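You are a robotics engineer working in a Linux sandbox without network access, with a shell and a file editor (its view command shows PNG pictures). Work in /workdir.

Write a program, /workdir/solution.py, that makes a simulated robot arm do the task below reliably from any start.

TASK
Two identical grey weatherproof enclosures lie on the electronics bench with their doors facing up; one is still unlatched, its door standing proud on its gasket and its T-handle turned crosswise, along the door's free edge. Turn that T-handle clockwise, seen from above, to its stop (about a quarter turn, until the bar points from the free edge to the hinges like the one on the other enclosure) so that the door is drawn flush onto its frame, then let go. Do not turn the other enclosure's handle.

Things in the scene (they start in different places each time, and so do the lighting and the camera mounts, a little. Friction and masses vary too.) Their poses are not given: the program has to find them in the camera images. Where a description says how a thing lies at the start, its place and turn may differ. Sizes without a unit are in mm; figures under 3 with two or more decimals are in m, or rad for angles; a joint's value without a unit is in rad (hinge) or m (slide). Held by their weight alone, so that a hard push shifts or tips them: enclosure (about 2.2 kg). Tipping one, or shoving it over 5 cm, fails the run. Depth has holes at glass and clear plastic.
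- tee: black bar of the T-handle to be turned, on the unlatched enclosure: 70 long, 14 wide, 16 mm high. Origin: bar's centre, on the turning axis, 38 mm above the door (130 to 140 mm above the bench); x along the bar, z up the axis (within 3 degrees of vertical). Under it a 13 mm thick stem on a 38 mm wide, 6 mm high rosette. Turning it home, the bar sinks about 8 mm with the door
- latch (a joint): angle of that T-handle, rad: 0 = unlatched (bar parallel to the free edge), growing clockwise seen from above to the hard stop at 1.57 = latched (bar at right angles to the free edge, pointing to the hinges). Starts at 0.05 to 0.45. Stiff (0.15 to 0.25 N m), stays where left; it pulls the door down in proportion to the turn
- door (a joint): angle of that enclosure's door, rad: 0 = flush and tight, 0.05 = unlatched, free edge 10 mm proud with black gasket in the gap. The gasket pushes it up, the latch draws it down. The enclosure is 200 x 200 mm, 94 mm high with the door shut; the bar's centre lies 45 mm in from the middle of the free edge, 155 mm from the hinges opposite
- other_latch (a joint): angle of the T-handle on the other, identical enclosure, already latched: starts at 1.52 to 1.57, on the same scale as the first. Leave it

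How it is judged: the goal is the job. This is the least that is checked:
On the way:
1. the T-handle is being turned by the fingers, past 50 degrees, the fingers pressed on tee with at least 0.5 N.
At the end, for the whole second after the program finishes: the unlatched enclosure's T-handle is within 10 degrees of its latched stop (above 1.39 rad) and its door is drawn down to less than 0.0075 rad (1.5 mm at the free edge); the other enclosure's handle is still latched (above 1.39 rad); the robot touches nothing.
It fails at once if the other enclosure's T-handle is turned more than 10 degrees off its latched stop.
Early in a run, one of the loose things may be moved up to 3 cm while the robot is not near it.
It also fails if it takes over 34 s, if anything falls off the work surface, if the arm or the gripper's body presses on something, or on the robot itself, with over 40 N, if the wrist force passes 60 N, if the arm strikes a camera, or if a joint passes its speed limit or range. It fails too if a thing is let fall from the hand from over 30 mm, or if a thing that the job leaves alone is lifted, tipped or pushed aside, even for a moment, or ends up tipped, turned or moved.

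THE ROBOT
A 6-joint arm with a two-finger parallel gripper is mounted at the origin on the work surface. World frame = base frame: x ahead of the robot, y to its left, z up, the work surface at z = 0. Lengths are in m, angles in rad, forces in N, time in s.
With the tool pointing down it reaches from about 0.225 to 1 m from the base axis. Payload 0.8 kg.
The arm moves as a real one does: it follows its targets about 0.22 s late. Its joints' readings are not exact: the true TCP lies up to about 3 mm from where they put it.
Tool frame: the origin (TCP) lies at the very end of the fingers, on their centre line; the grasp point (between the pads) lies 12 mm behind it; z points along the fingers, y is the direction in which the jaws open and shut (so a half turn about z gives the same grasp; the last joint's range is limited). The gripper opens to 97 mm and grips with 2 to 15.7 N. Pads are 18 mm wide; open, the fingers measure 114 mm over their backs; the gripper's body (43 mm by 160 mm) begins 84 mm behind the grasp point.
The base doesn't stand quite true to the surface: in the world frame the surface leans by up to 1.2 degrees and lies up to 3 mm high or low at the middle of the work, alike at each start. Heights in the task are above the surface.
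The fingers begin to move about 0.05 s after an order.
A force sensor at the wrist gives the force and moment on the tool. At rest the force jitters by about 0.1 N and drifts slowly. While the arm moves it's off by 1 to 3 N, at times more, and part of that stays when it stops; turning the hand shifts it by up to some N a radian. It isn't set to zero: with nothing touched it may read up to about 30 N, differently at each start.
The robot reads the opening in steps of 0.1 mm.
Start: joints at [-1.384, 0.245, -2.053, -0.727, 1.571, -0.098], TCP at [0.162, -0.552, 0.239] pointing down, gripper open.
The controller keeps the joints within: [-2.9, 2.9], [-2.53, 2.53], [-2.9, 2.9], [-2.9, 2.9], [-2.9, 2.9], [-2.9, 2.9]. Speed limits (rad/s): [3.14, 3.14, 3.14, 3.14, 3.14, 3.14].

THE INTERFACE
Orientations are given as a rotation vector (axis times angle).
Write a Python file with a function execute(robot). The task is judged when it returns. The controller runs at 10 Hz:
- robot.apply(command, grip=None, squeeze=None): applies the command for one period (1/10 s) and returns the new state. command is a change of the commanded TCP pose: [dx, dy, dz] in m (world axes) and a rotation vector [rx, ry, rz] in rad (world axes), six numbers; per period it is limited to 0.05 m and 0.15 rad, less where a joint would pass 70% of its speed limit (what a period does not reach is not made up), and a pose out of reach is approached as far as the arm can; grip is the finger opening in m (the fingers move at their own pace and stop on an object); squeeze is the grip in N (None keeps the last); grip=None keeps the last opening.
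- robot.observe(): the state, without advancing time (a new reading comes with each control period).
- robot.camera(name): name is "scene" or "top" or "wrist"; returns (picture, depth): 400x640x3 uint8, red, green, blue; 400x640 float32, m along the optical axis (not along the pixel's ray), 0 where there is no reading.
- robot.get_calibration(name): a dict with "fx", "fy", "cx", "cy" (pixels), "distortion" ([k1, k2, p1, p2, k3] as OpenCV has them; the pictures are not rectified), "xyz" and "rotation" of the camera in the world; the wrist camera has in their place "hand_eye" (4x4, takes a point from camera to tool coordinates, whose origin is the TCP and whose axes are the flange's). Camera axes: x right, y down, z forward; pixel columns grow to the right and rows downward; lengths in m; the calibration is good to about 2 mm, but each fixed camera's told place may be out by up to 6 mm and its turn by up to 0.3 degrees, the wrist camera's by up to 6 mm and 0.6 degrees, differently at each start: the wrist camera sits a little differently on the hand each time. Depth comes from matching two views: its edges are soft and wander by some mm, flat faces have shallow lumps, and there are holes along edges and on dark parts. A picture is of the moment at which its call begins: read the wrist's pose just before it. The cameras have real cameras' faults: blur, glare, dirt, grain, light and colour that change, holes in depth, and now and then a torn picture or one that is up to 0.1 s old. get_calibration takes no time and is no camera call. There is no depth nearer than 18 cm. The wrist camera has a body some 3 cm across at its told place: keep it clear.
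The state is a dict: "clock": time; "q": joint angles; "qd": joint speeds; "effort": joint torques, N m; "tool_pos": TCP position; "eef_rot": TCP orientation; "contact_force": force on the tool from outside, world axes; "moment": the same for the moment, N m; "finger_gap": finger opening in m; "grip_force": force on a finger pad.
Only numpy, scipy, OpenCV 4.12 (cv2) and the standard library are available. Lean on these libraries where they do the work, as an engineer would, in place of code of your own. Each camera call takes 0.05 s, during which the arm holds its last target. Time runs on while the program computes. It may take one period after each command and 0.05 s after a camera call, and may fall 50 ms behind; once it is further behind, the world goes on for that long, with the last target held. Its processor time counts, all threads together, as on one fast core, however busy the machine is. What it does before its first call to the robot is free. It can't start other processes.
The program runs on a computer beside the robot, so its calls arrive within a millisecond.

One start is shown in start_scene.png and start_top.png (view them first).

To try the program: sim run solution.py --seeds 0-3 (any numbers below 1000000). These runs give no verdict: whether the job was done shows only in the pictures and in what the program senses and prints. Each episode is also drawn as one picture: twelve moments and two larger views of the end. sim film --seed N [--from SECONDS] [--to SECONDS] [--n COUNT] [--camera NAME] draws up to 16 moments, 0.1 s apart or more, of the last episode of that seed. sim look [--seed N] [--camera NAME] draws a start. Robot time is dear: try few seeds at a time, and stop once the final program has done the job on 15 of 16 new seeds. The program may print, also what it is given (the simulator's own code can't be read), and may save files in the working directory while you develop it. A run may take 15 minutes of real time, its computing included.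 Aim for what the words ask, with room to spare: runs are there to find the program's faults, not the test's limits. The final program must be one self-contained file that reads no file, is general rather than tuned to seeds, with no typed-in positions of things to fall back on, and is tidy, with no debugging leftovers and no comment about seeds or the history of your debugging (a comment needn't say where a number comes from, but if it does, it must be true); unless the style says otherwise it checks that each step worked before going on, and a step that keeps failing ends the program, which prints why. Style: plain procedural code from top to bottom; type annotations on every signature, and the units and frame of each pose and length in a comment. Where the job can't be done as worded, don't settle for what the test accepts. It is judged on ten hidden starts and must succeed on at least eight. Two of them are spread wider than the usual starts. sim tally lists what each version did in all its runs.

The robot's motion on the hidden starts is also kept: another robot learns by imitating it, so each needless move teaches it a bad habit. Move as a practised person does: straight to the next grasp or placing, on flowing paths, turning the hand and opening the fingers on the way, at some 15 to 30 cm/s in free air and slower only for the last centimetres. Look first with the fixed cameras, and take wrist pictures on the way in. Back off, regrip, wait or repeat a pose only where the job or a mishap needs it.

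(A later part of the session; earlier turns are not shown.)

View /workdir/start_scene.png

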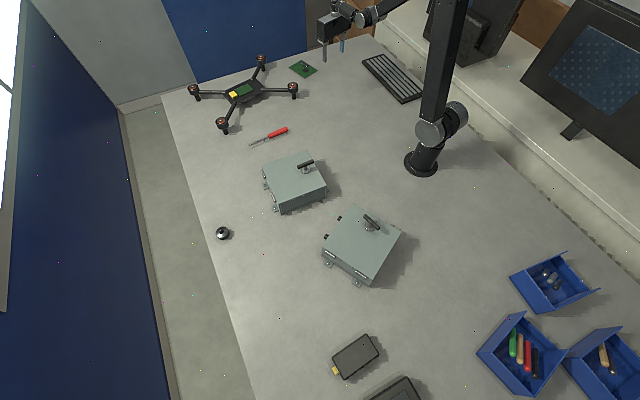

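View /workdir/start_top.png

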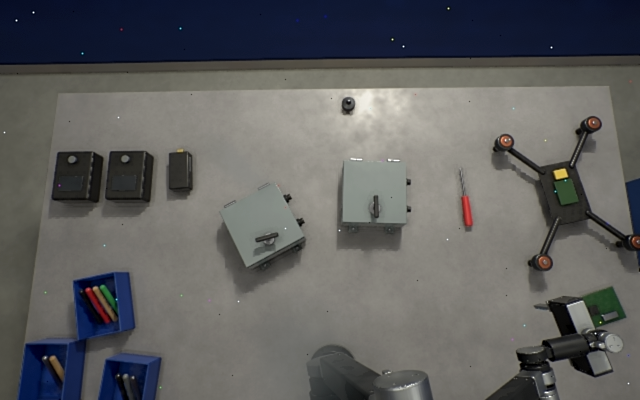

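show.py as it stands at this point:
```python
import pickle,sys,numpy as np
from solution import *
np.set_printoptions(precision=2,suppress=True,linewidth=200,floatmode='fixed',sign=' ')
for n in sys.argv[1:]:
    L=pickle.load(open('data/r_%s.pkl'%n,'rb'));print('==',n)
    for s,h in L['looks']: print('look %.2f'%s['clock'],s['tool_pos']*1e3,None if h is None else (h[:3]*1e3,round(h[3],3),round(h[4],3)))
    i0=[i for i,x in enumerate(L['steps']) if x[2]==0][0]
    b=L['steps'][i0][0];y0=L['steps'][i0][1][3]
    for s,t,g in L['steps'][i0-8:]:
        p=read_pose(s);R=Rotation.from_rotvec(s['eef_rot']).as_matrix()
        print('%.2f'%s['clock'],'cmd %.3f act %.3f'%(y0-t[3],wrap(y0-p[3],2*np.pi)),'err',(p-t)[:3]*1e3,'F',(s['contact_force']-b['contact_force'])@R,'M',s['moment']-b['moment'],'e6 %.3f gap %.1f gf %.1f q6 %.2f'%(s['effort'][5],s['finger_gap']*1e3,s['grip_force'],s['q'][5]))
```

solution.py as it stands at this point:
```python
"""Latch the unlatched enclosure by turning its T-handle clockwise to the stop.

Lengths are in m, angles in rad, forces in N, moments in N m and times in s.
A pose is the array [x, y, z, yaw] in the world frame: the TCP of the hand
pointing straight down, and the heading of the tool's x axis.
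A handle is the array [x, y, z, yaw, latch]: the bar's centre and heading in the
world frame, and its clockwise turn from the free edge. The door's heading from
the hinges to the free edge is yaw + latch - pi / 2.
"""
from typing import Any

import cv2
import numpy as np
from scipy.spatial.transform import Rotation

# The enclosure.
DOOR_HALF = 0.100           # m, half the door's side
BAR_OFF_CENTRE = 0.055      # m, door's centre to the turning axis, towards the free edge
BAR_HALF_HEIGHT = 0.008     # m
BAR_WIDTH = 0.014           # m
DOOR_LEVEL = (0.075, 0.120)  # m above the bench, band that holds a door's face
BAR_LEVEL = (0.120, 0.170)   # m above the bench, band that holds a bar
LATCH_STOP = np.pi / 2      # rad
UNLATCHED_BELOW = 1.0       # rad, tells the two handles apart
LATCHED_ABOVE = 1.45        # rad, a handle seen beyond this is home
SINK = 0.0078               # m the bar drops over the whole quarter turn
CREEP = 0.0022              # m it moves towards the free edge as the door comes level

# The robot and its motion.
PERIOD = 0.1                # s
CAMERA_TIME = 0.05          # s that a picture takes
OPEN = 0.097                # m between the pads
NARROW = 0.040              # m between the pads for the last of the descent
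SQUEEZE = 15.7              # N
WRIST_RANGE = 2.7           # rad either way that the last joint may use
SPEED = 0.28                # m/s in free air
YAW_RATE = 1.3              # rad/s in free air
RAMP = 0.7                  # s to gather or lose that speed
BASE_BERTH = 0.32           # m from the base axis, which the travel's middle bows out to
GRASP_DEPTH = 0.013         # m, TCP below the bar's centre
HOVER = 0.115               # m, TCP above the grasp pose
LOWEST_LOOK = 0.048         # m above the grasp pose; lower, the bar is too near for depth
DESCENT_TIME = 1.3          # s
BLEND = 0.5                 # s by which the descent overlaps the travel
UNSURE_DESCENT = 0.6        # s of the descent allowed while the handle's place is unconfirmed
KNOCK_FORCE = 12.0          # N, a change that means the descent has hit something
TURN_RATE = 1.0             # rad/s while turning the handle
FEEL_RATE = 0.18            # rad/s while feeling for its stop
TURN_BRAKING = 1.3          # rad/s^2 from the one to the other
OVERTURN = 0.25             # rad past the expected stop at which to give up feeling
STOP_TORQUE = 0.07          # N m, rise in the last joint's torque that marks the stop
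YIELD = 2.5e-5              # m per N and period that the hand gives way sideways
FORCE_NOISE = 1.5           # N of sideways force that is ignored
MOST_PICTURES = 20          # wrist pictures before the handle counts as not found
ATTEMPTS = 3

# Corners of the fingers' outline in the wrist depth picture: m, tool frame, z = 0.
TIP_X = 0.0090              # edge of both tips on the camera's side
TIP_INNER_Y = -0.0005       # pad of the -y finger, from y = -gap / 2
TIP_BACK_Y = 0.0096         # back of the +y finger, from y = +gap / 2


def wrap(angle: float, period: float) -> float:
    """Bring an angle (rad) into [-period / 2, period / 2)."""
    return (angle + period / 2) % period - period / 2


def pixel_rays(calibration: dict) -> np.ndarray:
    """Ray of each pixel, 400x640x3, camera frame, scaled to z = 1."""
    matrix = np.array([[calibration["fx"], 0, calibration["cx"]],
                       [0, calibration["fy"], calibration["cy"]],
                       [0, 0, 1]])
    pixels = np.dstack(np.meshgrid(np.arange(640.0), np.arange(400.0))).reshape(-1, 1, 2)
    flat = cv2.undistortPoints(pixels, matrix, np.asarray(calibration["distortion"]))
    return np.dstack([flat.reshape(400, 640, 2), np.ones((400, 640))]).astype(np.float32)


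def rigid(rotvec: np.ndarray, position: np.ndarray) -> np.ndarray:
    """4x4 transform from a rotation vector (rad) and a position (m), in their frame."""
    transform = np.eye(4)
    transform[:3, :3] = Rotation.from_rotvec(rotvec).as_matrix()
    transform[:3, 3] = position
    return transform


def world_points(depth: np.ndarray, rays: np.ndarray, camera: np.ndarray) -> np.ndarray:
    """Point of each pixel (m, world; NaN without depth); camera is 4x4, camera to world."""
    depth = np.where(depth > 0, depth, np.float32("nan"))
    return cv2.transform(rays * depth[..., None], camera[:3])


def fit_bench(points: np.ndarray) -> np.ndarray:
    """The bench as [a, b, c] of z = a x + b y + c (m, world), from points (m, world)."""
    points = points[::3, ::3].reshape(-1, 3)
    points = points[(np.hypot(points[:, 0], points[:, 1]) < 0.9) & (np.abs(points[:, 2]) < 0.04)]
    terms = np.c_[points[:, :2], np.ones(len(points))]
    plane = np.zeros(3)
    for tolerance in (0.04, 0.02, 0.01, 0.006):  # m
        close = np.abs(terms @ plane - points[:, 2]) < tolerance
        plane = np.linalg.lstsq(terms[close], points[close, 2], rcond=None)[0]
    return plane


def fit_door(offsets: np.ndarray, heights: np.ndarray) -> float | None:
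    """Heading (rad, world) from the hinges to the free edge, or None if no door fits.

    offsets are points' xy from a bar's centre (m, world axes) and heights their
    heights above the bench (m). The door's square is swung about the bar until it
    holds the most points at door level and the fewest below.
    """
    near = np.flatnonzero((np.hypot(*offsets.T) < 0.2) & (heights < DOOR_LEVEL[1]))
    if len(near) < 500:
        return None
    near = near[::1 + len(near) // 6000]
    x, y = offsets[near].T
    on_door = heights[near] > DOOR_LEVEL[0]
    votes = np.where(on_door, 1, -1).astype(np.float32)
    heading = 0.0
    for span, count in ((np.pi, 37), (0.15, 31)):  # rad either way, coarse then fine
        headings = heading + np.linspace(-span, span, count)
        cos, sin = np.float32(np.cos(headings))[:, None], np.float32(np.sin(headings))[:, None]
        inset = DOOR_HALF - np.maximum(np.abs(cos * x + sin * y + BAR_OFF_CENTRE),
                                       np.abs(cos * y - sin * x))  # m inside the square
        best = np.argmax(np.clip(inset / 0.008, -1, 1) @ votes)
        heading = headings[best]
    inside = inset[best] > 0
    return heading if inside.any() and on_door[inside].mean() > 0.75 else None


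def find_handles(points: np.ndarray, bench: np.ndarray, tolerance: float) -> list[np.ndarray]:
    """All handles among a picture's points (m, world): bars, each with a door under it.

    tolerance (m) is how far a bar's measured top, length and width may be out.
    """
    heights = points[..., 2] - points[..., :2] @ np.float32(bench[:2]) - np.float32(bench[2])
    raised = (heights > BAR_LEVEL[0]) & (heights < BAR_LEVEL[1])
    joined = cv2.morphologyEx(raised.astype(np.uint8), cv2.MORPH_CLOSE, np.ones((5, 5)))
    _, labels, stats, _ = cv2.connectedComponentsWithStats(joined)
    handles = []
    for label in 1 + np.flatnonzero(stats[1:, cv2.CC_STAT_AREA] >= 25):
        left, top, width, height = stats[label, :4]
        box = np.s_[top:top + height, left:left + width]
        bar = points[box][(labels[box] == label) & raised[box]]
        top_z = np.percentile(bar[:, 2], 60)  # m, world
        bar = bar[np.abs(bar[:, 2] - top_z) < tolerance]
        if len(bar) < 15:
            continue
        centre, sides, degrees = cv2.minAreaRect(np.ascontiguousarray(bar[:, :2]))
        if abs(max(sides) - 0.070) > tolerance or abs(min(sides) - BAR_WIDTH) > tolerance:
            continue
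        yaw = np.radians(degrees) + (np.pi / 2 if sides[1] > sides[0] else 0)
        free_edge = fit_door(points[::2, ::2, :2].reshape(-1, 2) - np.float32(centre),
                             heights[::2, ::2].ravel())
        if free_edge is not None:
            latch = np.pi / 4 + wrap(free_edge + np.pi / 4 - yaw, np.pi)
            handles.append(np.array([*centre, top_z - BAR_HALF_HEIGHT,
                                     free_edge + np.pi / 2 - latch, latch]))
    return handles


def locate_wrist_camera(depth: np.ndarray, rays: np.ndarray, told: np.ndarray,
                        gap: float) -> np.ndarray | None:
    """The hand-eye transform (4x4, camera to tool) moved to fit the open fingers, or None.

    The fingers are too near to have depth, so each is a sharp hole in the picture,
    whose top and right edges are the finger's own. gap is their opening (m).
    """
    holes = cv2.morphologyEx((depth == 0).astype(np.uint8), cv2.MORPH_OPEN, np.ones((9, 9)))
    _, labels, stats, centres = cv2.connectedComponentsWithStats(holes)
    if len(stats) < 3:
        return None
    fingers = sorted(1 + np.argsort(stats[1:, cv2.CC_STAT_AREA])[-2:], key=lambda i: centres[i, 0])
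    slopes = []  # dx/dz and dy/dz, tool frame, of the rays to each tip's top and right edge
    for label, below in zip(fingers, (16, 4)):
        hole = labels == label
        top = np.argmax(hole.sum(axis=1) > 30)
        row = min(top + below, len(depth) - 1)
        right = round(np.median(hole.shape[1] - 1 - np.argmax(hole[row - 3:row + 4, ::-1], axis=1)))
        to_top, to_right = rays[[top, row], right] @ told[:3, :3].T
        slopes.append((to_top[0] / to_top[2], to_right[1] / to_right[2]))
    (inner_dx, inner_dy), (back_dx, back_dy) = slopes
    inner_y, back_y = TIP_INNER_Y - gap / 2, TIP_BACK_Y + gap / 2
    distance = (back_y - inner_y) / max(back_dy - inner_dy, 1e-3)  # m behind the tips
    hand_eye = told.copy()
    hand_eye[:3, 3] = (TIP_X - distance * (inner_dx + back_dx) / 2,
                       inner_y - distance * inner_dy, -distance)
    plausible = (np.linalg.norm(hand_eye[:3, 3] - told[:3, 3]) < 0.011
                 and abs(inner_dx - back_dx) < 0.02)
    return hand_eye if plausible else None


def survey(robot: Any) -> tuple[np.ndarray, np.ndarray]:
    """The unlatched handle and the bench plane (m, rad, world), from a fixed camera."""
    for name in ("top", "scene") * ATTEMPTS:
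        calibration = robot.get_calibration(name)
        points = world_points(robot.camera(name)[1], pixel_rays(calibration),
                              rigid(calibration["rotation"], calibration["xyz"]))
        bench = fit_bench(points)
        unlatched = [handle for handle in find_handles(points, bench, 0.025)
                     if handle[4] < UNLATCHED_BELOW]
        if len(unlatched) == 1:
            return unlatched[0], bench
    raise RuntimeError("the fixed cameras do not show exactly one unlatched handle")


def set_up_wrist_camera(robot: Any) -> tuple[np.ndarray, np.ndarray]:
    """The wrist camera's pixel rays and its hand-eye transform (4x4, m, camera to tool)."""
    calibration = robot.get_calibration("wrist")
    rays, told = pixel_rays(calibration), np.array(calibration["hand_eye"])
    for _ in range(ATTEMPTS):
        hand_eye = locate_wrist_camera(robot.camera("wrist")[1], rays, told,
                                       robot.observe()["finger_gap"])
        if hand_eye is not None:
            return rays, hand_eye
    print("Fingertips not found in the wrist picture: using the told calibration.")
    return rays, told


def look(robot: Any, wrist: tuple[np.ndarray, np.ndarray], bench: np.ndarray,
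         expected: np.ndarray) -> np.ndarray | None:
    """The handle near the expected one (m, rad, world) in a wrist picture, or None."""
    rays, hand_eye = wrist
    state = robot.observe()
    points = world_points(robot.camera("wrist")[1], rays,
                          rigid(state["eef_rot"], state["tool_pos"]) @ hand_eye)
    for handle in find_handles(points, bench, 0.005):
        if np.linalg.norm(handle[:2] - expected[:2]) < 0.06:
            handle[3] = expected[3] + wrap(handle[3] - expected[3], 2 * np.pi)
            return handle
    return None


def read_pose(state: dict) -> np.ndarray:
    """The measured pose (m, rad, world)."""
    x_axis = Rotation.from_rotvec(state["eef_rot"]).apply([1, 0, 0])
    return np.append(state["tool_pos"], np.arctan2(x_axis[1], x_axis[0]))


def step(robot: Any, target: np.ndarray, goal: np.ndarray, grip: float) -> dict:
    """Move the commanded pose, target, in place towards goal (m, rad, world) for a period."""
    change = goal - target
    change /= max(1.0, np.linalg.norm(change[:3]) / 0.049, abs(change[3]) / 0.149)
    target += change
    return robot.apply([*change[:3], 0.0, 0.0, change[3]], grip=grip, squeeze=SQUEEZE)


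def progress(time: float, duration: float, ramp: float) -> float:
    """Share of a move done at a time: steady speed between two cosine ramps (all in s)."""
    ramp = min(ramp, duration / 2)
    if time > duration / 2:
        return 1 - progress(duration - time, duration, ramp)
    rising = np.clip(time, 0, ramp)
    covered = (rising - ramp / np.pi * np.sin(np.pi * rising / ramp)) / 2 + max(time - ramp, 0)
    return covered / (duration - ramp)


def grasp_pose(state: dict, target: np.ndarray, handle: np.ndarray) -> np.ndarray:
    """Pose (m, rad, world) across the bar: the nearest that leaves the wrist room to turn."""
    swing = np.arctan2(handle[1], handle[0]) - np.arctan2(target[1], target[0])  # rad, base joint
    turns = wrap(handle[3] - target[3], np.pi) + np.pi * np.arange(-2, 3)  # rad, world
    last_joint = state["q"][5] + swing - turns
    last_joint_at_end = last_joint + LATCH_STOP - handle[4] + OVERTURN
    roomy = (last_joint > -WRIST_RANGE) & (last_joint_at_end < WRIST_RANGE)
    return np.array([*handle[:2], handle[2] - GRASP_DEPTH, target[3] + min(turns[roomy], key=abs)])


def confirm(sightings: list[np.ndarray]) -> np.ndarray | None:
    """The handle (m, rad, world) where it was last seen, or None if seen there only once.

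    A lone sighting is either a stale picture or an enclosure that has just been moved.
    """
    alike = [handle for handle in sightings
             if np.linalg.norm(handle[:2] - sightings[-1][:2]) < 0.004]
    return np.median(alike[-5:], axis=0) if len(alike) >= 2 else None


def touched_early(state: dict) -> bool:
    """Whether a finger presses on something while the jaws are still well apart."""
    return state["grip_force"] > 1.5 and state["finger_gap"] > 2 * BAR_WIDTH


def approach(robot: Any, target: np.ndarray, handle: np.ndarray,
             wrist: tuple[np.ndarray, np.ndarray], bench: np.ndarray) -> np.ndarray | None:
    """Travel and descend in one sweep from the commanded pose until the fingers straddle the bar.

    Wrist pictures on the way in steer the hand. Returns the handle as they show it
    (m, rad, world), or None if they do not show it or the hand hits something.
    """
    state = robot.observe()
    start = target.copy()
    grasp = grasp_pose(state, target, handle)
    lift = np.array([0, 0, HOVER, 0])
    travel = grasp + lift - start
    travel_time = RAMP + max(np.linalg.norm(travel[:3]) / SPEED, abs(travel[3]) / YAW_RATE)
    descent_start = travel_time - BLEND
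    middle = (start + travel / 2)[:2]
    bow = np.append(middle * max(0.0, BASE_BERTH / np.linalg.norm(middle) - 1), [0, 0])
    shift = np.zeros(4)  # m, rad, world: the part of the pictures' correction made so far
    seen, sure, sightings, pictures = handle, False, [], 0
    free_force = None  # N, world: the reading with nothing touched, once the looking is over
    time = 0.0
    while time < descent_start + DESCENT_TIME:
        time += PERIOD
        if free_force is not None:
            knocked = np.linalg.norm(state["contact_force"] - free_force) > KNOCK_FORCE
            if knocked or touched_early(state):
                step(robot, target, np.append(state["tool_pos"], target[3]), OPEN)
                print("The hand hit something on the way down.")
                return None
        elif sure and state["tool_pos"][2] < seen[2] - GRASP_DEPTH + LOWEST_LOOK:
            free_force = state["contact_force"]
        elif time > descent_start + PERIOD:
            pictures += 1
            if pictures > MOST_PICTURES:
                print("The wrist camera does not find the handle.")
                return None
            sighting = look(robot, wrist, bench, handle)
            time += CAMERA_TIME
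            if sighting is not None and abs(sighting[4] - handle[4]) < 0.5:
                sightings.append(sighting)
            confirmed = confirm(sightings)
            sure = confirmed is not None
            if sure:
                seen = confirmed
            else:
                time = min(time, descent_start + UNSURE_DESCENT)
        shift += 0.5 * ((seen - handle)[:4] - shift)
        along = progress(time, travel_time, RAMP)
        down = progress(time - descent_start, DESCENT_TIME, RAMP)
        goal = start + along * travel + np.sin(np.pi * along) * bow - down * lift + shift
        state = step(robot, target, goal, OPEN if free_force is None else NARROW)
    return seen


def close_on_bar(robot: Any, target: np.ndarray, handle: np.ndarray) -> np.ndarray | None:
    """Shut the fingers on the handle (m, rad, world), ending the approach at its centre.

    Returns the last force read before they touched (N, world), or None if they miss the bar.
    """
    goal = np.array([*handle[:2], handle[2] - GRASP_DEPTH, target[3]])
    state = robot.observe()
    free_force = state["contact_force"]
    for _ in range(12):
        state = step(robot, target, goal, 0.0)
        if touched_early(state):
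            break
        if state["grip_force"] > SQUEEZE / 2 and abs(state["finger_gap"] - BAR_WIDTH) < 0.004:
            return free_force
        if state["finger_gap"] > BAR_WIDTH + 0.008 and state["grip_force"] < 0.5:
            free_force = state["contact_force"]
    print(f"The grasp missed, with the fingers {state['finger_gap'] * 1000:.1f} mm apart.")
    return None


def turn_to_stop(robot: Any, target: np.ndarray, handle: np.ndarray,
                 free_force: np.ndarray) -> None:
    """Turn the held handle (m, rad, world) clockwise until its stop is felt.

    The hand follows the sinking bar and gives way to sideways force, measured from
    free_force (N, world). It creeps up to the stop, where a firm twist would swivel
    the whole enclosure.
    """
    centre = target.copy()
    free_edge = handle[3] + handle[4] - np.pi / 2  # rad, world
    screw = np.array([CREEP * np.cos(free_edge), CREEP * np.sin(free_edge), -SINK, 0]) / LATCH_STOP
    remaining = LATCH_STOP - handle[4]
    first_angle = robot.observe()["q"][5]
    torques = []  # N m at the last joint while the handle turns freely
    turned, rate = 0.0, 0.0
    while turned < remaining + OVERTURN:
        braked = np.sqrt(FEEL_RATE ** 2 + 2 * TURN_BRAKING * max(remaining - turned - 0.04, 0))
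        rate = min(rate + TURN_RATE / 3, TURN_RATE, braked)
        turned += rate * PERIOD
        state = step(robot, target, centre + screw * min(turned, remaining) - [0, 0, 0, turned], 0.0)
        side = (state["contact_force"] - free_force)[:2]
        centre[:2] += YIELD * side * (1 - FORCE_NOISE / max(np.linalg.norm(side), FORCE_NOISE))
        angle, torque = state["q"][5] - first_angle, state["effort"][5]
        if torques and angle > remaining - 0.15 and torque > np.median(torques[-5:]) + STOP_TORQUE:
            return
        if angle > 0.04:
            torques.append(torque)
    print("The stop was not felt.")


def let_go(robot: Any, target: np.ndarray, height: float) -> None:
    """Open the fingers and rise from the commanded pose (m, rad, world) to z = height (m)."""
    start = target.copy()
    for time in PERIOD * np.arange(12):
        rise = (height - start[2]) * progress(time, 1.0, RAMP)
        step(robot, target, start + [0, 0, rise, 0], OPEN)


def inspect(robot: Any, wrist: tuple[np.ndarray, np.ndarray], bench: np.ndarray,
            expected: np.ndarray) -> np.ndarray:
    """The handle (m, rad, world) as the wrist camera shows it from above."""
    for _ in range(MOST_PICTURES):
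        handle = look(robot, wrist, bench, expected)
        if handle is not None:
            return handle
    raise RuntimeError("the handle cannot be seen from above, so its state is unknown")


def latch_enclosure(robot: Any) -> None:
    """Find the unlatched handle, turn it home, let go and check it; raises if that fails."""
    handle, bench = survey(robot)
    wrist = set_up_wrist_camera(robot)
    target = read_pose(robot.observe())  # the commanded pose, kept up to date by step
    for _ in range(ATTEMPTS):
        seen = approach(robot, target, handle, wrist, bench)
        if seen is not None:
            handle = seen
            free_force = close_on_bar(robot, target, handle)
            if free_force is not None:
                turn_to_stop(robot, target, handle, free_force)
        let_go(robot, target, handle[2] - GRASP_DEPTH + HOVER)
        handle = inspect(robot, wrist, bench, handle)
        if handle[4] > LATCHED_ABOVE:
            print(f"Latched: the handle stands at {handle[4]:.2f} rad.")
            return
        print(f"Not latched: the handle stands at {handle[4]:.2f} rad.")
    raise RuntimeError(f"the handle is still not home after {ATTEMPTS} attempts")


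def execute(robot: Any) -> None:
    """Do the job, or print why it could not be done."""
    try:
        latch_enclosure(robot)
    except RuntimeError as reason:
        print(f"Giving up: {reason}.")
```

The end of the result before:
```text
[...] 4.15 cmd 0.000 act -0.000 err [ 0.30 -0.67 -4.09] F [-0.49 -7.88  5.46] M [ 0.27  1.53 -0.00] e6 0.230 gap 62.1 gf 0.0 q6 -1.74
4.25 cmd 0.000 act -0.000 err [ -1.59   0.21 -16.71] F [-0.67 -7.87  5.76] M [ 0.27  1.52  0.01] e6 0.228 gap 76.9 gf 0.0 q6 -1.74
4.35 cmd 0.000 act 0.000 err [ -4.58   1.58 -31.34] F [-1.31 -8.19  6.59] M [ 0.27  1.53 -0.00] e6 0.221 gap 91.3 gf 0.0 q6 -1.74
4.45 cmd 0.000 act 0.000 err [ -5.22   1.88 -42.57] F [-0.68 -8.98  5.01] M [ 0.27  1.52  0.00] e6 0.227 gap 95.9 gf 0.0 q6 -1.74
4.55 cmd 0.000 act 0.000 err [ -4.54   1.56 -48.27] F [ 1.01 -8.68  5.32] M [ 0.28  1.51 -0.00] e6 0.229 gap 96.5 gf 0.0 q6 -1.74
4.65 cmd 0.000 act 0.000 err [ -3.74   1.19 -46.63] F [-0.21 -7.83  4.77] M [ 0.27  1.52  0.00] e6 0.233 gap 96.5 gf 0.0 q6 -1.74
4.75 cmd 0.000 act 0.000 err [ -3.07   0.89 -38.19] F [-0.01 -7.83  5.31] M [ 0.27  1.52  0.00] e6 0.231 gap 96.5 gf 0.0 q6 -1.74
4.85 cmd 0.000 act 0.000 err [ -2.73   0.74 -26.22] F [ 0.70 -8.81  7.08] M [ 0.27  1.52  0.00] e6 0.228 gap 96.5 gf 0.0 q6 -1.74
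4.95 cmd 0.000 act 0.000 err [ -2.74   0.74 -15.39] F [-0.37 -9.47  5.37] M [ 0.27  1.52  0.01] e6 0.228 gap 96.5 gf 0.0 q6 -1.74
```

```bash
cd /workdir; : > out.txt
for v in 0.185 0.198; do cat solution.py tail.py > fd.py; echo "SPEED=$v" >> fd.py; sim run fd.py --seeds 5 >> out.txt; done; grep -v drawn out.txt; python3 summ.py out.txt; for l in $(awk '/ log /{print $2}' out.txt); do python3 show.py $l | head -24 | cut -c1-150; done
```

```text
seed 5: ran (9.96 s, 0.06 s of it while the program computed)
  peaks (forces smoothed over 0.04 s; joint_speed as a share of its limit): {'wrist_N': 8.91, 'joint_speed': 0.32}
  printed:
    Latched: the handle stands at 1.58 rad.
    log 3342062279
1 run
seed 5: ran (12.26 s, 0.06 s of it while the program computed)
  peaks (forces smoothed over 0.04 s; joint_speed as a share of its limit): {'wrist_N': 11.74, 'joint_speed': 0.32}
  printed:
    The hand hit something on the way down.
    Not latched: the handle stands at 0.48 rad.
    Latched: the handle stands at 1.58 rad.
    log 3351739290
1 run
5 3342062279 looks 9/9 post 1 dev [28.5 28.8 28.5 28.2 28.1  0.5  0.2  0.3  0.2] l0 0.47 l1 1.58 over 0.040 swivel -0.013 moved 0.6 door 0.0006 Fxy 7.0 e6 0.43 0.43 0.43 0.42 0.56 q6 -1.74 -0.60 T 8.6
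5 3351739290 looks 13/13 post 1 dev [20.9 20.5 20.7 20.3 20.2 20.8  0.4  1.   0.5  0.3  0.1  0.1  0.3] l0 0.46 l1 1.58 over 0.034 swivel -0.001 moved 0.4 door 0.0006 Fxy 6.9 e6 0.42 0.41 0.44 0.43 0.61 q6 -1.77 -0.62 T 10.9
== 3342062279
look 3.36 [ 466.28 -173.25  226.86] (array([ 505.17, -129.06,  134.91]), np.float64(-1.749), np.float64(0.433))
look 3.51 [ 480.60 -155.93  226.30] (array([ 505.66, -128.71,  134.87]), np.float64(-1.756), np.float64(0.454))
look 3.66 [ 490.60 -142.80  223.79] (array([ 505.56, -128.29,  134.73]), np.float64(-1.753), np.float64(0.452))
look 3.81 [ 497.70 -134.51  219.91] (array([ 505.10, -128.62,  134.74]), np.float64(-1.755), np.float64(0.463))
look 3.96 [ 504.93 -132.10  209.89] (array([ 505.00, -128.47,  134.56]), np.float64(-1.755), np.float64(0.474))
look 4.11 [ 508.75 -131.69  191.47] (array([ 479.79, -116.44,  134.85]), np.float64(-1.756), np.float64(0.464))
look 4.26 [ 507.92 -130.80  168.90] (array([ 479.52, -117.04,  134.78]), np.float64(-1.751), np.float64(0.469))
look 4.41 [ 503.88 -128.95  170.89] (array([ 479.43, -117.16,  134.71]), np.float64(-1.77), np.float64(0.489))
look 4.56 [ 500.75 -126.86  171.81] (array([ 479.41, -116.58,  134.77]), np.float64(-1.755), np.float64(0.463))
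look 8.61 [ 474.55 -117.21  228.47] (array([ 479.96, -116.55,  129.76]), np.float64(-2.881), np.float64(1.579))
4.11 cmd 0.002 act 0.013 err [ 3.50 -2.89 40.92] F [-0.25 -1.29 -0.20] M [-0.02  0.01 -0.00] e6 -0.227 gap 96.5 gf 0.0 q6 -1.73
4.26 cmd 0.001 act 0.006 err [  2.72  -2.09 -18.74] F [ 0.76  0.63  0.53] M [-0.01 -0.01  0.00] e6 -0.228 gap 96.5 gf 0.0 q6 -1.74
4.41 cmd -0.001 act 0.003 err [11.45 -6.22  9.17] F [-0.25  0.20 -0.63] M [-0.01  0.01  0.01] e6 -0.222 gap 96.5 gf 0.0 q6 -1.74
4.56 cmd -0.000 act 0.000 err [14.78 -6.98 31.86] F [-0.52 -0.49 -0.32] M [-0.02 -0.00 -0.00] e6 -0.231 gap 96.5 gf 0.0 q6 -1.74
4.71 cmd -0.000 act -0.001 err [ 9.92 -4.77 29.88] F [-0.00 -0.65  0.25] M [-0.00  0.01 -0.01] e6 -0.131 gap 96.5 gf 0.0 q6 -1.74
4.81 cmd -0.000 act -0.001 err [ 7.80 -3.84 22.24] F [-0.73 -1.47  1.29] M [-0.01  0.01  0.00] e6 -0.078 gap 93.4 gf 0.0 q6 -1.74
4.91 cmd -0.000 act -0.002 err [ 5.42 -2.81 13.93] F [ 0.37 -0.74  1.41] M [-0.01  0.01  0.01] e6 0.036 gap 80.5 gf 0.0 q6 -1.74
5.01 cmd 0.000 act -0.002 err [ 3.41 -1.93  7.69] F [-0.61 -0.70  0.70] M [-0.02  0.01 -0.00] e6 0.186 gap 66.0 gf 0.0 q6 -1.74
5.11 cmd 0.000 act -0.002 err [ 2.25 -1.44  4.21] F [ 0.00  0.00  0.00] M [ 0.00  0.00  0.00] e6 0.220 gap 51.2 gf 0.0 q6 -1.74
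5.21 cmd 0.000 act -0.001 err [ 1.33 -1.03  2.60] F [-0.93 -0.04 -0.41] M [-0.01  0.01  0.01] e6 0.229 gap 36.4 gf 0.0 q6 -1.74
5.31 cmd 0.000 act -0.001 err [ 0.79 -0.78  1.82] F [-0.98  0.26  0.18] M [-0.01 -0.01  0.00] e6 0.238 gap 21.5 gf 0.0 q6 -1.74
5.41 cmd 0.000 act -0.001 err [ 0.34 -0.77  1.54] F [-1.27  1.34 -1.09] M [-0.13  0.08  0.08] e6 0.240 gap 14.2 gf 15.7 q6 -1.74
5.51 cmd 0.033 act 0.001 err [ 0.38 -0.76  1.71] F [-1.51  1.27 -0.83] M [-0.15  0.02  0.10] e6 0.329 gap 14.2 gf 15.7 q6 -1.74
== 3351739290
look 3.16 [ 462.99 -177.40  226.96] (array([ 505.38, -129.14,  135.02]), np.float64(-1.753), np.float64(0.437))
look 3.31 [ 478.46 -158.70  226.39] (array([ 505.28, -128.49,  134.91]), np.float64(-1.754), np.float64(0.447))
look 3.46 [ 489.45 -144.38  224.04] (array([ 505.32, -128.89,  134.91]), np.float64(-1.753), np.float64(0.451))
look 3.61 [ 497.04 -135.14  220.49] (array([ 505.24, -128.23,  134.79]), np.float64(-1.755), np.float64(0.464))
look 3.76 [ 504.25 -132.21  210.76] (array([ 505.19, -128.20,  134.62]), np.float64(-1.755), np.float64(0.463))
look 3.91 [ 508.54 -131.81  192.83] (array([ 505.45, -128.98,  134.62]), np.float64(-1.754), np.float64(0.472))
look 5.66 [ 507.09 -130.12  220.55] (array([ 487.10, -118.61,  134.81]), np.float64(-1.75), np.float64(0.478))
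look 6.11 [ 505.82 -129.65  226.63] (array([ 487.57, -118.03,  134.89]), np.float64(-1.729), np.float64(0.457))
look 6.26 [ 503.29 -128.63  231.63] (array([ 487.48, -118.64,  134.95]), np.float64(-1.73), np.float64(0.458))
look 6.41 [ 495.62 -125.73  231.78] (array([ 487.34, -118.72,  134.99]), np.float64(-1.727), np.float64(0.466))
look 6.56 [ 490.12 -122.46  227.16] (array([ 487.10, -118.85,  134.99]), np.float64(-1.729), np.float64(0.457))
look 6.71 [ 488.83 -120.57  215.95] (array([ 487.20, -119.08,  134.84]), np.float64(-1.728), np.float64(0.456))
look 6.86 [ 488.29 -120.01  193.74] (array([ 487.14, -119.23,  134.93]), np.float64(-1.73), np.float64(0.459))
look 10.91 [ 482.01 -118.71  228.71] (array([ 486.77, -118.92,  129.56]), np.float64(-2.856), np.float64(1.585))
6.56 cmd 0.006 act 0.021 err [ 2.73 -3.91 24.85] F [-1.13  0.22  0.67] M [-0.01  0.03  0.01] e6 -0.237 gap 96.5 gf 0.0 q6 -1.75
6.71 cmd 0.003 act 0.012 err [ 1.43 -1.95 39.34] F [-0.09 -0.95 -1.00] M [-0.00  0.01  0.01] e6 -0.222 gap 96.5 gf 0.0 q6 -1.76
6.86 cmd 0.001 act 0.008 err [ 0.92 -1.34 42.14] F [ 1.42  0.16  1.81] M [ 0.00  0.02 -0.01] e6 -0.227 gap 96.5 gf 0.0 q6 -1.76
7.01 cmd 0.001 act 0.005 err [ 0.84 -1.15 36.21] F [ 0.18  0.57  0.24] M [ 0.01  0.02 -0.00] e6 -0.220 gap 96.5 gf 0.0 q6 -1.76
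7.11 cmd 0.000 act 0.004 err [ 0.97 -1.13 28.52] F [-0.75 -1.40  0.21] M [-0.01 -0.00  0.01] e6 -0.233 gap 93.4 gf 0.0 q6 -1.76
7.21 cmd 0.000 act 0.003 err [ 0.47 -0.92 18.84] F [ 0.52 -1.28 -0.13] M [ 0.00  0.01  0.01] e6 -0.225 gap 80.5 gf 0.0 q6 -1.76
7.31 cmd 0.000 act 0.002 err [ 0.26 -0.84 11.02] F [-0.30 -0.70  0.33] M [ 0.00  0.01  0.00] e6 -0.229 gap 66.0 gf 0.0 q6 -1.76
7.41 cmd 0.000 act 0.002 err [ 0.22 -0.81  5.90] F [-0.97 -0.07 -0.25] M [ 0.01 -0.00  0.00] e6 -0.230 gap 51.2 gf 0.0 q6 -1.76
7.51 cmd 0.000 act 0.001 err [ 0.24 -0.81  3.34] F [ 0.00  0.00  0.00] M [ 0.00  0.00  0.00] e6 -0.237 gap 38.3 gf 0.0 q6 -1.77
```

```bash
cd /workdir; sed -i 's/^LOWEST_LOOK = 0.048 /LOWEST_LOOK = 0.040 /' solution.py; cat solution.py; awk 'length>100{print FILENAME": "FNR": "length}' solution.py
```

```text
"""Latch the unlatched enclosure by turning its T-handle clockwise to the stop.

Lengths are in m, angles in rad, forces in N, moments in N m and times in s.
A pose is the array [x, y, z, yaw] in the world frame: the TCP of the hand
pointing straight down, and the heading of the tool's x axis.
A handle is the array [x, y, z, yaw, latch]: the bar's centre and heading in the
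world frame, and its clockwise turn from the free edge. The door's heading from
the hinges to the free edge is yaw + latch - pi / 2.
"""
from typing import Any

import cv2
import numpy as np
from scipy.spatial.transform import Rotation

# The enclosure.
DOOR_HALF = 0.100           # m, half the door's side
BAR_OFF_CENTRE = 0.055      # m, door's centre to the turning axis, towards the free edge
BAR_HALF_HEIGHT = 0.008     # m
BAR_WIDTH = 0.014           # m
DOOR_LEVEL = (0.075, 0.120)  # m above the bench, band that holds a door's face
BAR_LEVEL = (0.120, 0.170)   # m above the bench, band that holds a bar
LATCH_STOP = np.pi / 2      # rad
UNLATCHED_BELOW = 1.0       # rad, tells the two handles apart
LATCHED_ABOVE = 1.45        # rad, a handle seen beyond this is home
SINK = 0.0078               # m the bar drops over the whole quarter turn
CREEP = 0.0022              # m it moves towards the free edge as the door comes level

# The robot and its motion.
PERIOD = 0.1                # s
CAMERA_TIME = 0.05          # s that a picture takes
OPEN = 0.097                # m between the pads
NARROW = 0.040              # m between the pads for the last of the descent
SQUEEZE = 15.7              # N
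WRIST_RANGE = 2.7           # rad either way that the last joint may use
SPEED = 0.28                # m/s in free air
YAW_RATE = 1.3              # rad/s in free air
RAMP = 0.7                  # s to gather or lose that speed
BASE_BERTH = 0.32           # m from the base axis, which the travel's middle bows out to
GRASP_DEPTH = 0.013         # m, TCP below the bar's centre
HOVER = 0.115               # m, TCP above the grasp pose
LOWEST_LOOK = 0.040         # m above the grasp pose; lower, the bar is too near for depth
DESCENT_TIME = 1.3          # s
BLEND = 0.5                 # s by which the descent overlaps the travel
UNSURE_DESCENT = 0.6        # s of the descent allowed while the handle's place is unconfirmed
KNOCK_FORCE = 12.0          # N, a change that means the descent has hit something
TURN_RATE = 1.0             # rad/s while turning the handle
FEEL_RATE = 0.18            # rad/s while feeling for its stop
TURN_BRAKING = 1.3          # rad/s^2 from the one to the other
OVERTURN = 0.25             # rad past the expected stop at which to give up feeling
STOP_TORQUE = 0.07          # N m, rise in the last joint's torque that marks the stop
YIELD = 2.5e-5              # m per N and period that the hand gives way sideways
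FORCE_NOISE = 1.5           # N of sideways force that is ignored
MOST_PICTURES = 20          # wrist pictures before the handle counts as not found
ATTEMPTS = 3

# Corners of the fingers' outline in the wrist depth picture: m, tool frame, z = 0.
TIP_X = 0.0090              # edge of both tips on the camera's side
TIP_INNER_Y = -0.0005       # pad of the -y finger, from y = -gap / 2
TIP_BACK_Y = 0.0096         # back of the +y finger, from y = +gap / 2


def wrap(angle: float, period: float) -> float:
    """Bring an angle (rad) into [-period / 2, period / 2)."""
    return (angle + period / 2) % period - period / 2


def pixel_rays(calibration: dict) -> np.ndarray:
    """Ray of each pixel, 400x640x3, camera frame, scaled to z = 1."""
    matrix = np.array([[calibration["fx"], 0, calibration["cx"]],
                       [0, calibration["fy"], calibration["cy"]],
                       [0, 0, 1]])
    pixels = np.dstack(np.meshgrid(np.arange(640.0), np.arange(400.0))).reshape(-1, 1, 2)
    flat = cv2.undistortPoints(pixels, matrix, np.asarray(calibration["distortion"]))
    return np.dstack([flat.reshape(400, 640, 2), np.ones((400, 640))]).astype(np.float32)


def rigid(rotvec: np.ndarray, position: np.ndarray) -> np.ndarray:
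    """4x4 transform from a rotation vector (rad) and a position (m), in their frame."""
    transform = np.eye(4)
    transform[:3, :3] = Rotation.from_rotvec(rotvec).as_matrix()
    transform[:3, 3] = position
    return transform


def world_points(depth: np.ndarray, rays: np.ndarray, camera: np.ndarray) -> np.ndarray:
    """Point of each pixel (m, world; NaN without depth); camera is 4x4, camera to world."""
    depth = np.where(depth > 0, depth, np.float32("nan"))
    return cv2.transform(rays * depth[..., None], camera[:3])


def fit_bench(points: np.ndarray) -> np.ndarray:
    """The bench as [a, b, c] of z = a x + b y + c (m, world), from points (m, world)."""
    points = points[::3, ::3].reshape(-1, 3)
    points = points[(np.hypot(points[:, 0], points[:, 1]) < 0.9) & (np.abs(points[:, 2]) < 0.04)]
    terms = np.c_[points[:, :2], np.ones(len(points))]
    plane = np.zeros(3)
    for tolerance in (0.04, 0.02, 0.01, 0.006):  # m
        close = np.abs(terms @ plane - points[:, 2]) < tolerance
        plane = np.linalg.lstsq(terms[close], points[close, 2], rcond=None)[0]
    return plane


def fit_door(offsets: np.ndarray, heights: np.ndarray) -> float | None:
    """Heading (rad, world) from the hinges to the free edge, or None if no door fits.

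    offsets are points' xy from a bar's centre (m, world axes) and heights their
    heights above the bench (m). The door's square is swung about the bar until it
    holds the most points at door level and the fewest below.
    """
    near = np.flatnonzero((np.hypot(*offsets.T) < 0.2) & (heights < DOOR_LEVEL[1]))
    if len(near) < 500:
        return None
    near = near[::1 + len(near) // 6000]
    x, y = offsets[near].T
    on_door = heights[near] > DOOR_LEVEL[0]
    votes = np.where(on_door, 1, -1).astype(np.float32)
    heading = 0.0
    for span, count in ((np.pi, 37), (0.15, 31)):  # rad either way, coarse then fine
        headings = heading + np.linspace(-span, span, count)
        cos, sin = np.float32(np.cos(headings))[:, None], np.float32(np.sin(headings))[:, None]
        inset = DOOR_HALF - np.maximum(np.abs(cos * x + sin * y + BAR_OFF_CENTRE),
                                       np.abs(cos * y - sin * x))  # m inside the square
        best = np.argmax(np.clip(inset / 0.008, -1, 1) @ votes)
        heading = headings[best]
    inside = inset[best] > 0
    return heading if inside.any() and on_door[inside].mean() > 0.75 else None


def find_handles(points: np.ndarray, bench: np.ndarray, tolerance: float) -> list[np.ndarray]:
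    """All handles among a picture's points (m, world): bars, each with a door under it.

    tolerance (m) is how far a bar's measured top, length and width may be out.
    """
    heights = points[..., 2] - points[..., :2] @ np.float32(bench[:2]) - np.float32(bench[2])
    raised = (heights > BAR_LEVEL[0]) & (heights < BAR_LEVEL[1])
    joined = cv2.morphologyEx(raised.astype(np.uint8), cv2.MORPH_CLOSE, np.ones((5, 5)))
    _, labels, stats, _ = cv2.connectedComponentsWithStats(joined)
    handles = []
    for label in 1 + np.flatnonzero(stats[1:, cv2.CC_STAT_AREA] >= 25):
        left, top, width, height = stats[label, :4]
        box = np.s_[top:top + height, left:left + width]
        bar = points[box][(labels[box] == label) & raised[box]]
        top_z = np.percentile(bar[:, 2], 60)  # m, world
        bar = bar[np.abs(bar[:, 2] - top_z) < tolerance]
        if len(bar) < 15:
            continue
        centre, sides, degrees = cv2.minAreaRect(np.ascontiguousarray(bar[:, :2]))
        if abs(max(sides) - 0.070) > tolerance or abs(min(sides) - BAR_WIDTH) > tolerance:
            continue
        yaw = np.radians(degrees) + (np.pi / 2 if sides[1] > sides[0] else 0)
        free_edge = fit_door(points[::2, ::2, :2].reshape(-1, 2) - np.float32(centre),
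                             heights[::2, ::2].ravel())
        if free_edge is not None:
            latch = np.pi / 4 + wrap(free_edge + np.pi / 4 - yaw, np.pi)
            handles.append(np.array([*centre, top_z - BAR_HALF_HEIGHT,
                                     free_edge + np.pi / 2 - latch, latch]))
    return handles


def locate_wrist_camera(depth: np.ndarray, rays: np.ndarray, told: np.ndarray,
                        gap: float) -> np.ndarray | None:
    """The hand-eye transform (4x4, camera to tool) moved to fit the open fingers, or None.

    The fingers are too near to have depth, so each is a sharp hole in the picture,
    whose top and right edges are the finger's own. gap is their opening (m).
    """
    holes = cv2.morphologyEx((depth == 0).astype(np.uint8), cv2.MORPH_OPEN, np.ones((9, 9)))
    _, labels, stats, centres = cv2.connectedComponentsWithStats(holes)
    if len(stats) < 3:
        return None
    fingers = sorted(1 + np.argsort(stats[1:, cv2.CC_STAT_AREA])[-2:], key=lambda i: centres[i, 0])
    slopes = []  # dx/dz and dy/dz, tool frame, of the rays to each tip's top and right edge
    for label, below in zip(fingers, (16, 4)):
        hole = labels == label
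        top = np.argmax(hole.sum(axis=1) > 30)
        row = min(top + below, len(depth) - 1)
        right = round(np.median(hole.shape[1] - 1 - np.argmax(hole[row - 3:row + 4, ::-1], axis=1)))
        to_top, to_right = rays[[top, row], right] @ told[:3, :3].T
        slopes.append((to_top[0] / to_top[2], to_right[1] / to_right[2]))
    (inner_dx, inner_dy), (back_dx, back_dy) = slopes
    inner_y, back_y = TIP_INNER_Y - gap / 2, TIP_BACK_Y + gap / 2
    distance = (back_y - inner_y) / max(back_dy - inner_dy, 1e-3)  # m behind the tips
    hand_eye = told.copy()
    hand_eye[:3, 3] = (TIP_X - distance * (inner_dx + back_dx) / 2,
                       inner_y - distance * inner_dy, -distance)
    plausible = (np.linalg.norm(hand_eye[:3, 3] - told[:3, 3]) < 0.011
                 and abs(inner_dx - back_dx) < 0.02)
    return hand_eye if plausible else None


def survey(robot: Any) -> tuple[np.ndarray, np.ndarray]:
    """The unlatched handle and the bench plane (m, rad, world), from a fixed camera."""
    for name in ("top", "scene") * ATTEMPTS:
        calibration = robot.get_calibration(name)
        points = world_points(robot.camera(name)[1], pixel_rays(calibration),
                              rigid(calibration["rotation"], calibration["xyz"]))
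        bench = fit_bench(points)
        unlatched = [handle for handle in find_handles(points, bench, 0.025)
                     if handle[4] < UNLATCHED_BELOW]
        if len(unlatched) == 1:
            return unlatched[0], bench
    raise RuntimeError("the fixed cameras do not show exactly one unlatched handle")


def set_up_wrist_camera(robot: Any) -> tuple[np.ndarray, np.ndarray]:
    """The wrist camera's pixel rays and its hand-eye transform (4x4, m, camera to tool)."""
    calibration = robot.get_calibration("wrist")
    rays, told = pixel_rays(calibration), np.array(calibration["hand_eye"])
    for _ in range(ATTEMPTS):
        hand_eye = locate_wrist_camera(robot.camera("wrist")[1], rays, told,
                                       robot.observe()["finger_gap"])
        if hand_eye is not None:
            return rays, hand_eye
    print("Fingertips not found in the wrist picture: using the told calibration.")
    return rays, told


def look(robot: Any, wrist: tuple[np.ndarray, np.ndarray], bench: np.ndarray,
         expected: np.ndarray) -> np.ndarray | None:
    """The handle near the expected one (m, rad, world) in a wrist picture, or None."""
    rays, hand_eye = wrist
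    state = robot.observe()
    points = world_points(robot.camera("wrist")[1], rays,
                          rigid(state["eef_rot"], state["tool_pos"]) @ hand_eye)
    for handle in find_handles(points, bench, 0.005):
        if np.linalg.norm(handle[:2] - expected[:2]) < 0.06:
            handle[3] = expected[3] + wrap(handle[3] - expected[3], 2 * np.pi)
            return handle
    return None


def read_pose(state: dict) -> np.ndarray:
    """The measured pose (m, rad, world)."""
    x_axis = Rotation.from_rotvec(state["eef_rot"]).apply([1, 0, 0])
    return np.append(state["tool_pos"], np.arctan2(x_axis[1], x_axis[0]))


def step(robot: Any, target: np.ndarray, goal: np.ndarray, grip: float) -> dict:
    """Move the commanded pose, target, in place towards goal (m, rad, world) for a period."""
    change = goal - target
    change /= max(1.0, np.linalg.norm(change[:3]) / 0.049, abs(change[3]) / 0.149)
    target += change
    return robot.apply([*change[:3], 0.0, 0.0, change[3]], grip=grip, squeeze=SQUEEZE)


def progress(time: float, duration: float, ramp: float) -> float:
    """Share of a move done at a time: steady speed between two cosine ramps (all in s)."""
    ramp = min(ramp, duration / 2)
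    if time > duration / 2:
        return 1 - progress(duration - time, duration, ramp)
    rising = np.clip(time, 0, ramp)
    covered = (rising - ramp / np.pi * np.sin(np.pi * rising / ramp)) / 2 + max(time - ramp, 0)
    return covered / (duration - ramp)


def grasp_pose(state: dict, target: np.ndarray, handle: np.ndarray) -> np.ndarray:
    """Pose (m, rad, world) across the bar: the nearest that leaves the wrist room to turn."""
    swing = np.arctan2(handle[1], handle[0]) - np.arctan2(target[1], target[0])  # rad, base joint
    turns = wrap(handle[3] - target[3], np.pi) + np.pi * np.arange(-2, 3)  # rad, world
    last_joint = state["q"][5] + swing - turns
    last_joint_at_end = last_joint + LATCH_STOP - handle[4] + OVERTURN
    roomy = (last_joint > -WRIST_RANGE) & (last_joint_at_end < WRIST_RANGE)
    return np.array([*handle[:2], handle[2] - GRASP_DEPTH, target[3] + min(turns[roomy], key=abs)])


def confirm(sightings: list[np.ndarray]) -> np.ndarray | None:
    """The handle (m, rad, world) where it was last seen, or None if seen there only once.

    A lone sighting is either a stale picture or an enclosure that has just been moved.
    """
    alike = [handle for handle in sightings
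             if np.linalg.norm(handle[:2] - sightings[-1][:2]) < 0.004]
    return np.median(alike[-5:], axis=0) if len(alike) >= 2 else None


def touched_early(state: dict) -> bool:
    """Whether a finger presses on something while the jaws are still well apart."""
    return state["grip_force"] > 1.5 and state["finger_gap"] > 2 * BAR_WIDTH


def approach(robot: Any, target: np.ndarray, handle: np.ndarray,
             wrist: tuple[np.ndarray, np.ndarray], bench: np.ndarray) -> np.ndarray | None:
    """Travel and descend in one sweep from the commanded pose until the fingers straddle the bar.

    Wrist pictures on the way in steer the hand. Returns the handle as they show it
    (m, rad, world), or None if they do not show it or the hand hits something.
    """
    state = robot.observe()
    start = target.copy()
    grasp = grasp_pose(state, target, handle)
    lift = np.array([0, 0, HOVER, 0])
    travel = grasp + lift - start
    travel_time = RAMP + max(np.linalg.norm(travel[:3]) / SPEED, abs(travel[3]) / YAW_RATE)
    descent_start = travel_time - BLEND
    middle = (start + travel / 2)[:2]
    bow = np.append(middle * max(0.0, BASE_BERTH / np.linalg.norm(middle) - 1), [0, 0])
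    shift = np.zeros(4)  # m, rad, world: the part of the pictures' correction made so far
    seen, sure, sightings, pictures = handle, False, [], 0
    free_force = None  # N, world: the reading with nothing touched, once the looking is over
    time = 0.0
    while time < descent_start + DESCENT_TIME:
        time += PERIOD
        if free_force is not None:
            knocked = np.linalg.norm(state["contact_force"] - free_force) > KNOCK_FORCE
            if knocked or touched_early(state):
                step(robot, target, np.append(state["tool_pos"], target[3]), OPEN)
                print("The hand hit something on the way down.")
                return None
        elif sure and state["tool_pos"][2] < seen[2] - GRASP_DEPTH + LOWEST_LOOK:
            free_force = state["contact_force"]
        elif time > descent_start + PERIOD:
            pictures += 1
            if pictures > MOST_PICTURES:
                print("The wrist camera does not find the handle.")
                return None
            sighting = look(robot, wrist, bench, handle)
            time += CAMERA_TIME
            if sighting is not None and abs(sighting[4] - handle[4]) < 0.5:
                sightings.append(sighting)
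            confirmed = confirm(sightings)
            sure = confirmed is not None
            if sure:
                seen = confirmed
            else:
                time = min(time, descent_start + UNSURE_DESCENT)
        shift += 0.5 * ((seen - handle)[:4] - shift)
        along = progress(time, travel_time, RAMP)
        down = progress(time - descent_start, DESCENT_TIME, RAMP)
        goal = start + along * travel + np.sin(np.pi * along) * bow - down * lift + shift
        state = step(robot, target, goal, OPEN if free_force is None else NARROW)
    return seen


def close_on_bar(robot: Any, target: np.ndarray, handle: np.ndarray) -> np.ndarray | None:
    """Shut the fingers on the handle (m, rad, world), ending the approach at its centre.

    Returns the last force read before they touched (N, world), or None if they miss the bar.
    """
    goal = np.array([*handle[:2], handle[2] - GRASP_DEPTH, target[3]])
    state = robot.observe()
    free_force = state["contact_force"]
    for _ in range(12):
        state = step(robot, target, goal, 0.0)
        if touched_early(state):
            break
        if state["grip_force"] > SQUEEZE / 2 and abs(state["finger_gap"] - BAR_WIDTH) < 0.004:
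            return free_force
        if state["finger_gap"] > BAR_WIDTH + 0.008 and state["grip_force"] < 0.5:
            free_force = state["contact_force"]
    print(f"The grasp missed, with the fingers {state['finger_gap'] * 1000:.1f} mm apart.")
    return None


def turn_to_stop(robot: Any, target: np.ndarray, handle: np.ndarray,
                 free_force: np.ndarray) -> None:
    """Turn the held handle (m, rad, world) clockwise until its stop is felt.

    The hand follows the sinking bar and gives way to sideways force, measured from
    free_force (N, world). It creeps up to the stop, where a firm twist would swivel
    the whole enclosure.
    """
    centre = target.copy()
    free_edge = handle[3] + handle[4] - np.pi / 2  # rad, world
    screw = np.array([CREEP * np.cos(free_edge), CREEP * np.sin(free_edge), -SINK, 0]) / LATCH_STOP
    remaining = LATCH_STOP - handle[4]
    first_angle = robot.observe()["q"][5]
    torques = []  # N m at the last joint while the handle turns freely
    turned, rate = 0.0, 0.0
    while turned < remaining + OVERTURN:
        braked = np.sqrt(FEEL_RATE ** 2 + 2 * TURN_BRAKING * max(remaining - turned - 0.04, 0))
        rate = min(rate + TURN_RATE / 3, TURN_RATE, braked)
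        turned += rate * PERIOD
        state = step(robot, target, centre + screw * min(turned, remaining) - [0, 0, 0, turned], 0.0)
        side = (state["contact_force"] - free_force)[:2]
        centre[:2] += YIELD * side * (1 - FORCE_NOISE / max(np.linalg.norm(side), FORCE_NOISE))
        angle, torque = state["q"][5] - first_angle, state["effort"][5]
        if torques and angle > remaining - 0.15 and torque > np.median(torques[-5:]) + STOP_TORQUE:
            return
        if angle > 0.04:
            torques.append(torque)
    print("The stop was not felt.")


def let_go(robot: Any, target: np.ndarray, height: float) -> None:
    """Open the fingers and rise from the commanded pose (m, rad, world) to z = height (m)."""
    start = target.copy()
    for time in PERIOD * np.arange(12):
        rise = (height - start[2]) * progress(time, 1.0, RAMP)
        step(robot, target, start + [0, 0, rise, 0], OPEN)


def inspect(robot: Any, wrist: tuple[np.ndarray, np.ndarray], bench: np.ndarray,
            expected: np.ndarray) -> np.ndarray:
    """The handle (m, rad, world) as the wrist camera shows it from above."""
    for _ in range(MOST_PICTURES):
        handle = look(robot, wrist, bench, expected)
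        if handle is not None:
            return handle
    raise RuntimeError("the handle cannot be seen from above, so its state is unknown")


def latch_enclosure(robot: Any) -> None:
    """Find the unlatched handle, turn it home, let go and check it; raises if that fails."""
    handle, bench = survey(robot)
    wrist = set_up_wrist_camera(robot)
    target = read_pose(robot.observe())  # the commanded pose, kept up to date by step
    for _ in range(ATTEMPTS):
        seen = approach(robot, target, handle, wrist, bench)
        if seen is not None:
            handle = seen
            free_force = close_on_bar(robot, target, handle)
            if free_force is not None:
                turn_to_stop(robot, target, handle, free_force)
        let_go(robot, target, handle[2] - GRASP_DEPTH + HOVER)
        handle = inspect(robot, wrist, bench, handle)
        if handle[4] > LATCHED_ABOVE:
            print(f"Latched: the handle stands at {handle[4]:.2f} rad.")
            return
        print(f"Not latched: the handle stands at {handle[4]:.2f} rad.")
    raise RuntimeError(f"the handle is still not home after {ATTEMPTS} attempts")


def execute(robot: Any) -> None:
    """Do the job, or print why it could not be done."""
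    try:
        latch_enclosure(robot)
    except RuntimeError as reason:
        print(f"Giving up: {reason}.")
solution.py: 374: 101
```

```bash
cd /workdir; python3 - <<'E'
s=open('solution.py').read()
def r(a,b):
    global s
    assert s.count(a)==1,a
    s=s.replace(a,b)
r("BAR_WIDTH = 0.014 ","BAR_LENGTH = 0.070          # m\nBAR_WIDTH = 0.014 ")
r("max(sides) - 0.070","max(sides) - BAR_LENGTH")
r("LATCHED_ABOVE = 1.45","LATCHED_ABOVE = 1.48")
r("""    points = points[(np.hypot(points[:, 0], points[:, 1]) < 0.9) & (np.abs(points[:, 2]) < 0.04)]
""","""    in_reach = np.hypot(points[:, 0], points[:, 1]) < 0.9  # m from the base axis
    points = points[in_reach & (np.abs(points[:, 2]) < 0.04)]  # m, world z
""")
r("(np.hypot(*offsets.T) < 0.2) &","(np.hypot(*offsets.T) < 2 * DOOR_HALF) &")
r("-1, 1) @ votes)\n","-1, 1) @ votes)  # m, softness of its edge\n")
r("told[:3, 3]) < 0.011\n","told[:3, 3]) < 0.011  # m, tool frame\n")
r("find_handles(points, bench, 0.025)\n","find_handles(points, bench, FIXED_TOLERANCE)\n")
r("find_handles(points, bench, 0.005)","find_handles(points, bench, WRIST_TOLERANCE)")
r("MOST_PICTURES = 20          # wrist pictures before the handle counts as not found\nATTEMPTS = 3\n","""ATTEMPTS = 3

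# The cameras.
FIXED_TOLERANCE = 0.025     # m that a bar's size may be out in a fixed camera's depth
WRIST_TOLERANCE = 0.005     # m, the same for the wrist camera
MOST_PICTURES = 20          # wrist pictures before the handle counts as not found
""")
r("expected[:2]) < 0.06:\n","expected[:2]) < 0.06:  # m, world xy\n")
r("abs(change[3]) / 0.149)\n","abs(change[3]) / 0.149)  # m, rad\n")
r("sightings[-1][:2]) < 0.004]\n","sightings[-1][:2]) < 0.004]  # m, world xy\n")
r("""    start = target.copy()
    grasp = grasp_pose(state, target, handle)
    lift = np.array([0, 0, HOVER, 0])
    travel = grasp + lift - start
""","""    start = target.copy()
    lift = np.array([0, 0, HOVER, 0])  # m, world
    travel = grasp_pose(state, target, handle) + lift - start  # m, rad, world
""")
r("    middle = (start + travel / 2)[:2]\n","    middle = (start + travel / 2)[:2]  # m, world\n")
r("- 1), [0, 0])\n","- 1), [0, 0])  # m, world\n")
r("abs(sighting[4] - handle[4]) < 0.5:\n","abs(sighting[4] - handle[4]) < 0.5:  # rad\n")
r("""        if state["grip_force"] > SQUEEZE / 2 and abs(state["finger_gap"] - BAR_WIDTH) < 0.004:
            return free_force
        if state["finger_gap"] > BAR_WIDTH + 0.008 and state["grip_force"] < 0.5:
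""","""        play = state["finger_gap"] - BAR_WIDTH  # m between the pads and the bar
        if state["grip_force"] > SQUEEZE / 2 and abs(play) < 0.004:
            return free_force
        if state["grip_force"] < 0.5 and play > 0.008:
""")
r("""    centre = target.copy()
""","""    centre = target.copy()  # m, rad, world: the grasp pose, which gives way as it turns
""")
r("""    screw = np.array([CREEP""","""    # The bar's own movement: m, world, per rad turned.
    screw = np.array([CREEP""")
r("""    remaining = LATCH_STOP - handle[4]
    first_angle = robot.observe()["q"][5]
""","""    remaining = LATCH_STOP - handle[4]  # rad
    first_angle = robot.observe()["q"][5]  # rad, last joint
""")
r("""        state = step(robot, target, centre + screw * min(turned, remaining) - [0, 0, 0, turned], 0.0)
        side = (state["contact_force"] - free_force)[:2]
""","""        goal = centre + screw * min(turned, remaining) - [0, 0, 0, turned]
        state = step(robot, target, goal, 0.0)
        side = (state["contact_force"] - free_force)[:2]  # N, world xy
""")
r("progress(time, 1.0, RAMP)\n","progress(time, 1.0, RAMP)  # m, world z\n")
open('solution.py','w').write(s)
E
awk 'length>100{print FNR": "length}' solution.py; sim run solution.py --seeds 100-107
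```

```text
seed 100: ran (10.0 s)
  peaks (forces smoothed over 0.04 s; joint_speed as a share of its limit): {'wrist_N': 6.91, 'joint_speed': 0.32}
  printed:
    Latched: the handle stands at 1.58 rad.
seed 101: ran (9.5 s)
  peaks (forces smoothed over 0.04 s; joint_speed as a share of its limit): {'wrist_N': 13.58, 'joint_speed': 0.32}
  printed:
    Latched: the handle stands at 1.57 rad.
seed 102: ran (9.9 s)
  peaks (forces smoothed over 0.04 s; joint_speed as a share of its limit): {'wrist_N': 11.14, 'joint_speed': 0.32}
  printed:
    Latched: the handle stands at 1.58 rad.
seed 103: ran (8.7 s)
  peaks (forces smoothed over 0.04 s; joint_speed as a share of its limit): {'wrist_N': 9.3, 'joint_speed': 0.32}
  printed:
    Latched: the handle stands at 1.58 rad.
seed 104: ran (9.9 s)
  peaks (forces smoothed over 0.04 s; joint_speed as a share of its limit): {'wrist_N': 8.05, 'joint_speed': 0.33}
  printed:
    Latched: the handle stands at 1.58 rad.
seed 105: ran (10.0 s)
  peaks (forces smoothed over 0.04 s; joint_speed as a share of its limit): {'wrist_N': 7.75, 'joint_speed': 0.33}
  printed:
    Latched: the handle stands at 1.59 rad.
seed 106: ran (9.15 s)
  peaks (forces smoothed over 0.04 s; joint_speed as a share of its limit): {'wrist_N': 6.19, 'joint_speed': 0.33}
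  printed:
    Latched: the handle stands at 1.56 rad.
seed 107: ran (9.7 s)
  peaks (forces smoothed over 0.04 s; joint_speed as a share of its limit): {'wrist_N': 9.52, 'joint_speed': 0.32}
  printed:
    Latched: the handle stands at 1.58 rad.
seed 100 drawn, picture: /workdir/pics/film_35_100.png
seed 101 drawn, picture: /workdir/pics/film_35_101.png
seed 102 drawn, picture: /workdir/pics/film_35_102.png
seed 103 drawn, picture: /workdir/pics/film_35_103.png
seed 104 drawn, picture: /workdir/pics/film_35_104.png
seed 105 drawn, picture: /workdir/pics/film_35_105.png
seed 106 drawn, picture: /workdir/pics/film_35_106.png
seed 107 drawn, picture: /workdir/pics/film_35_107.png
8 run
```

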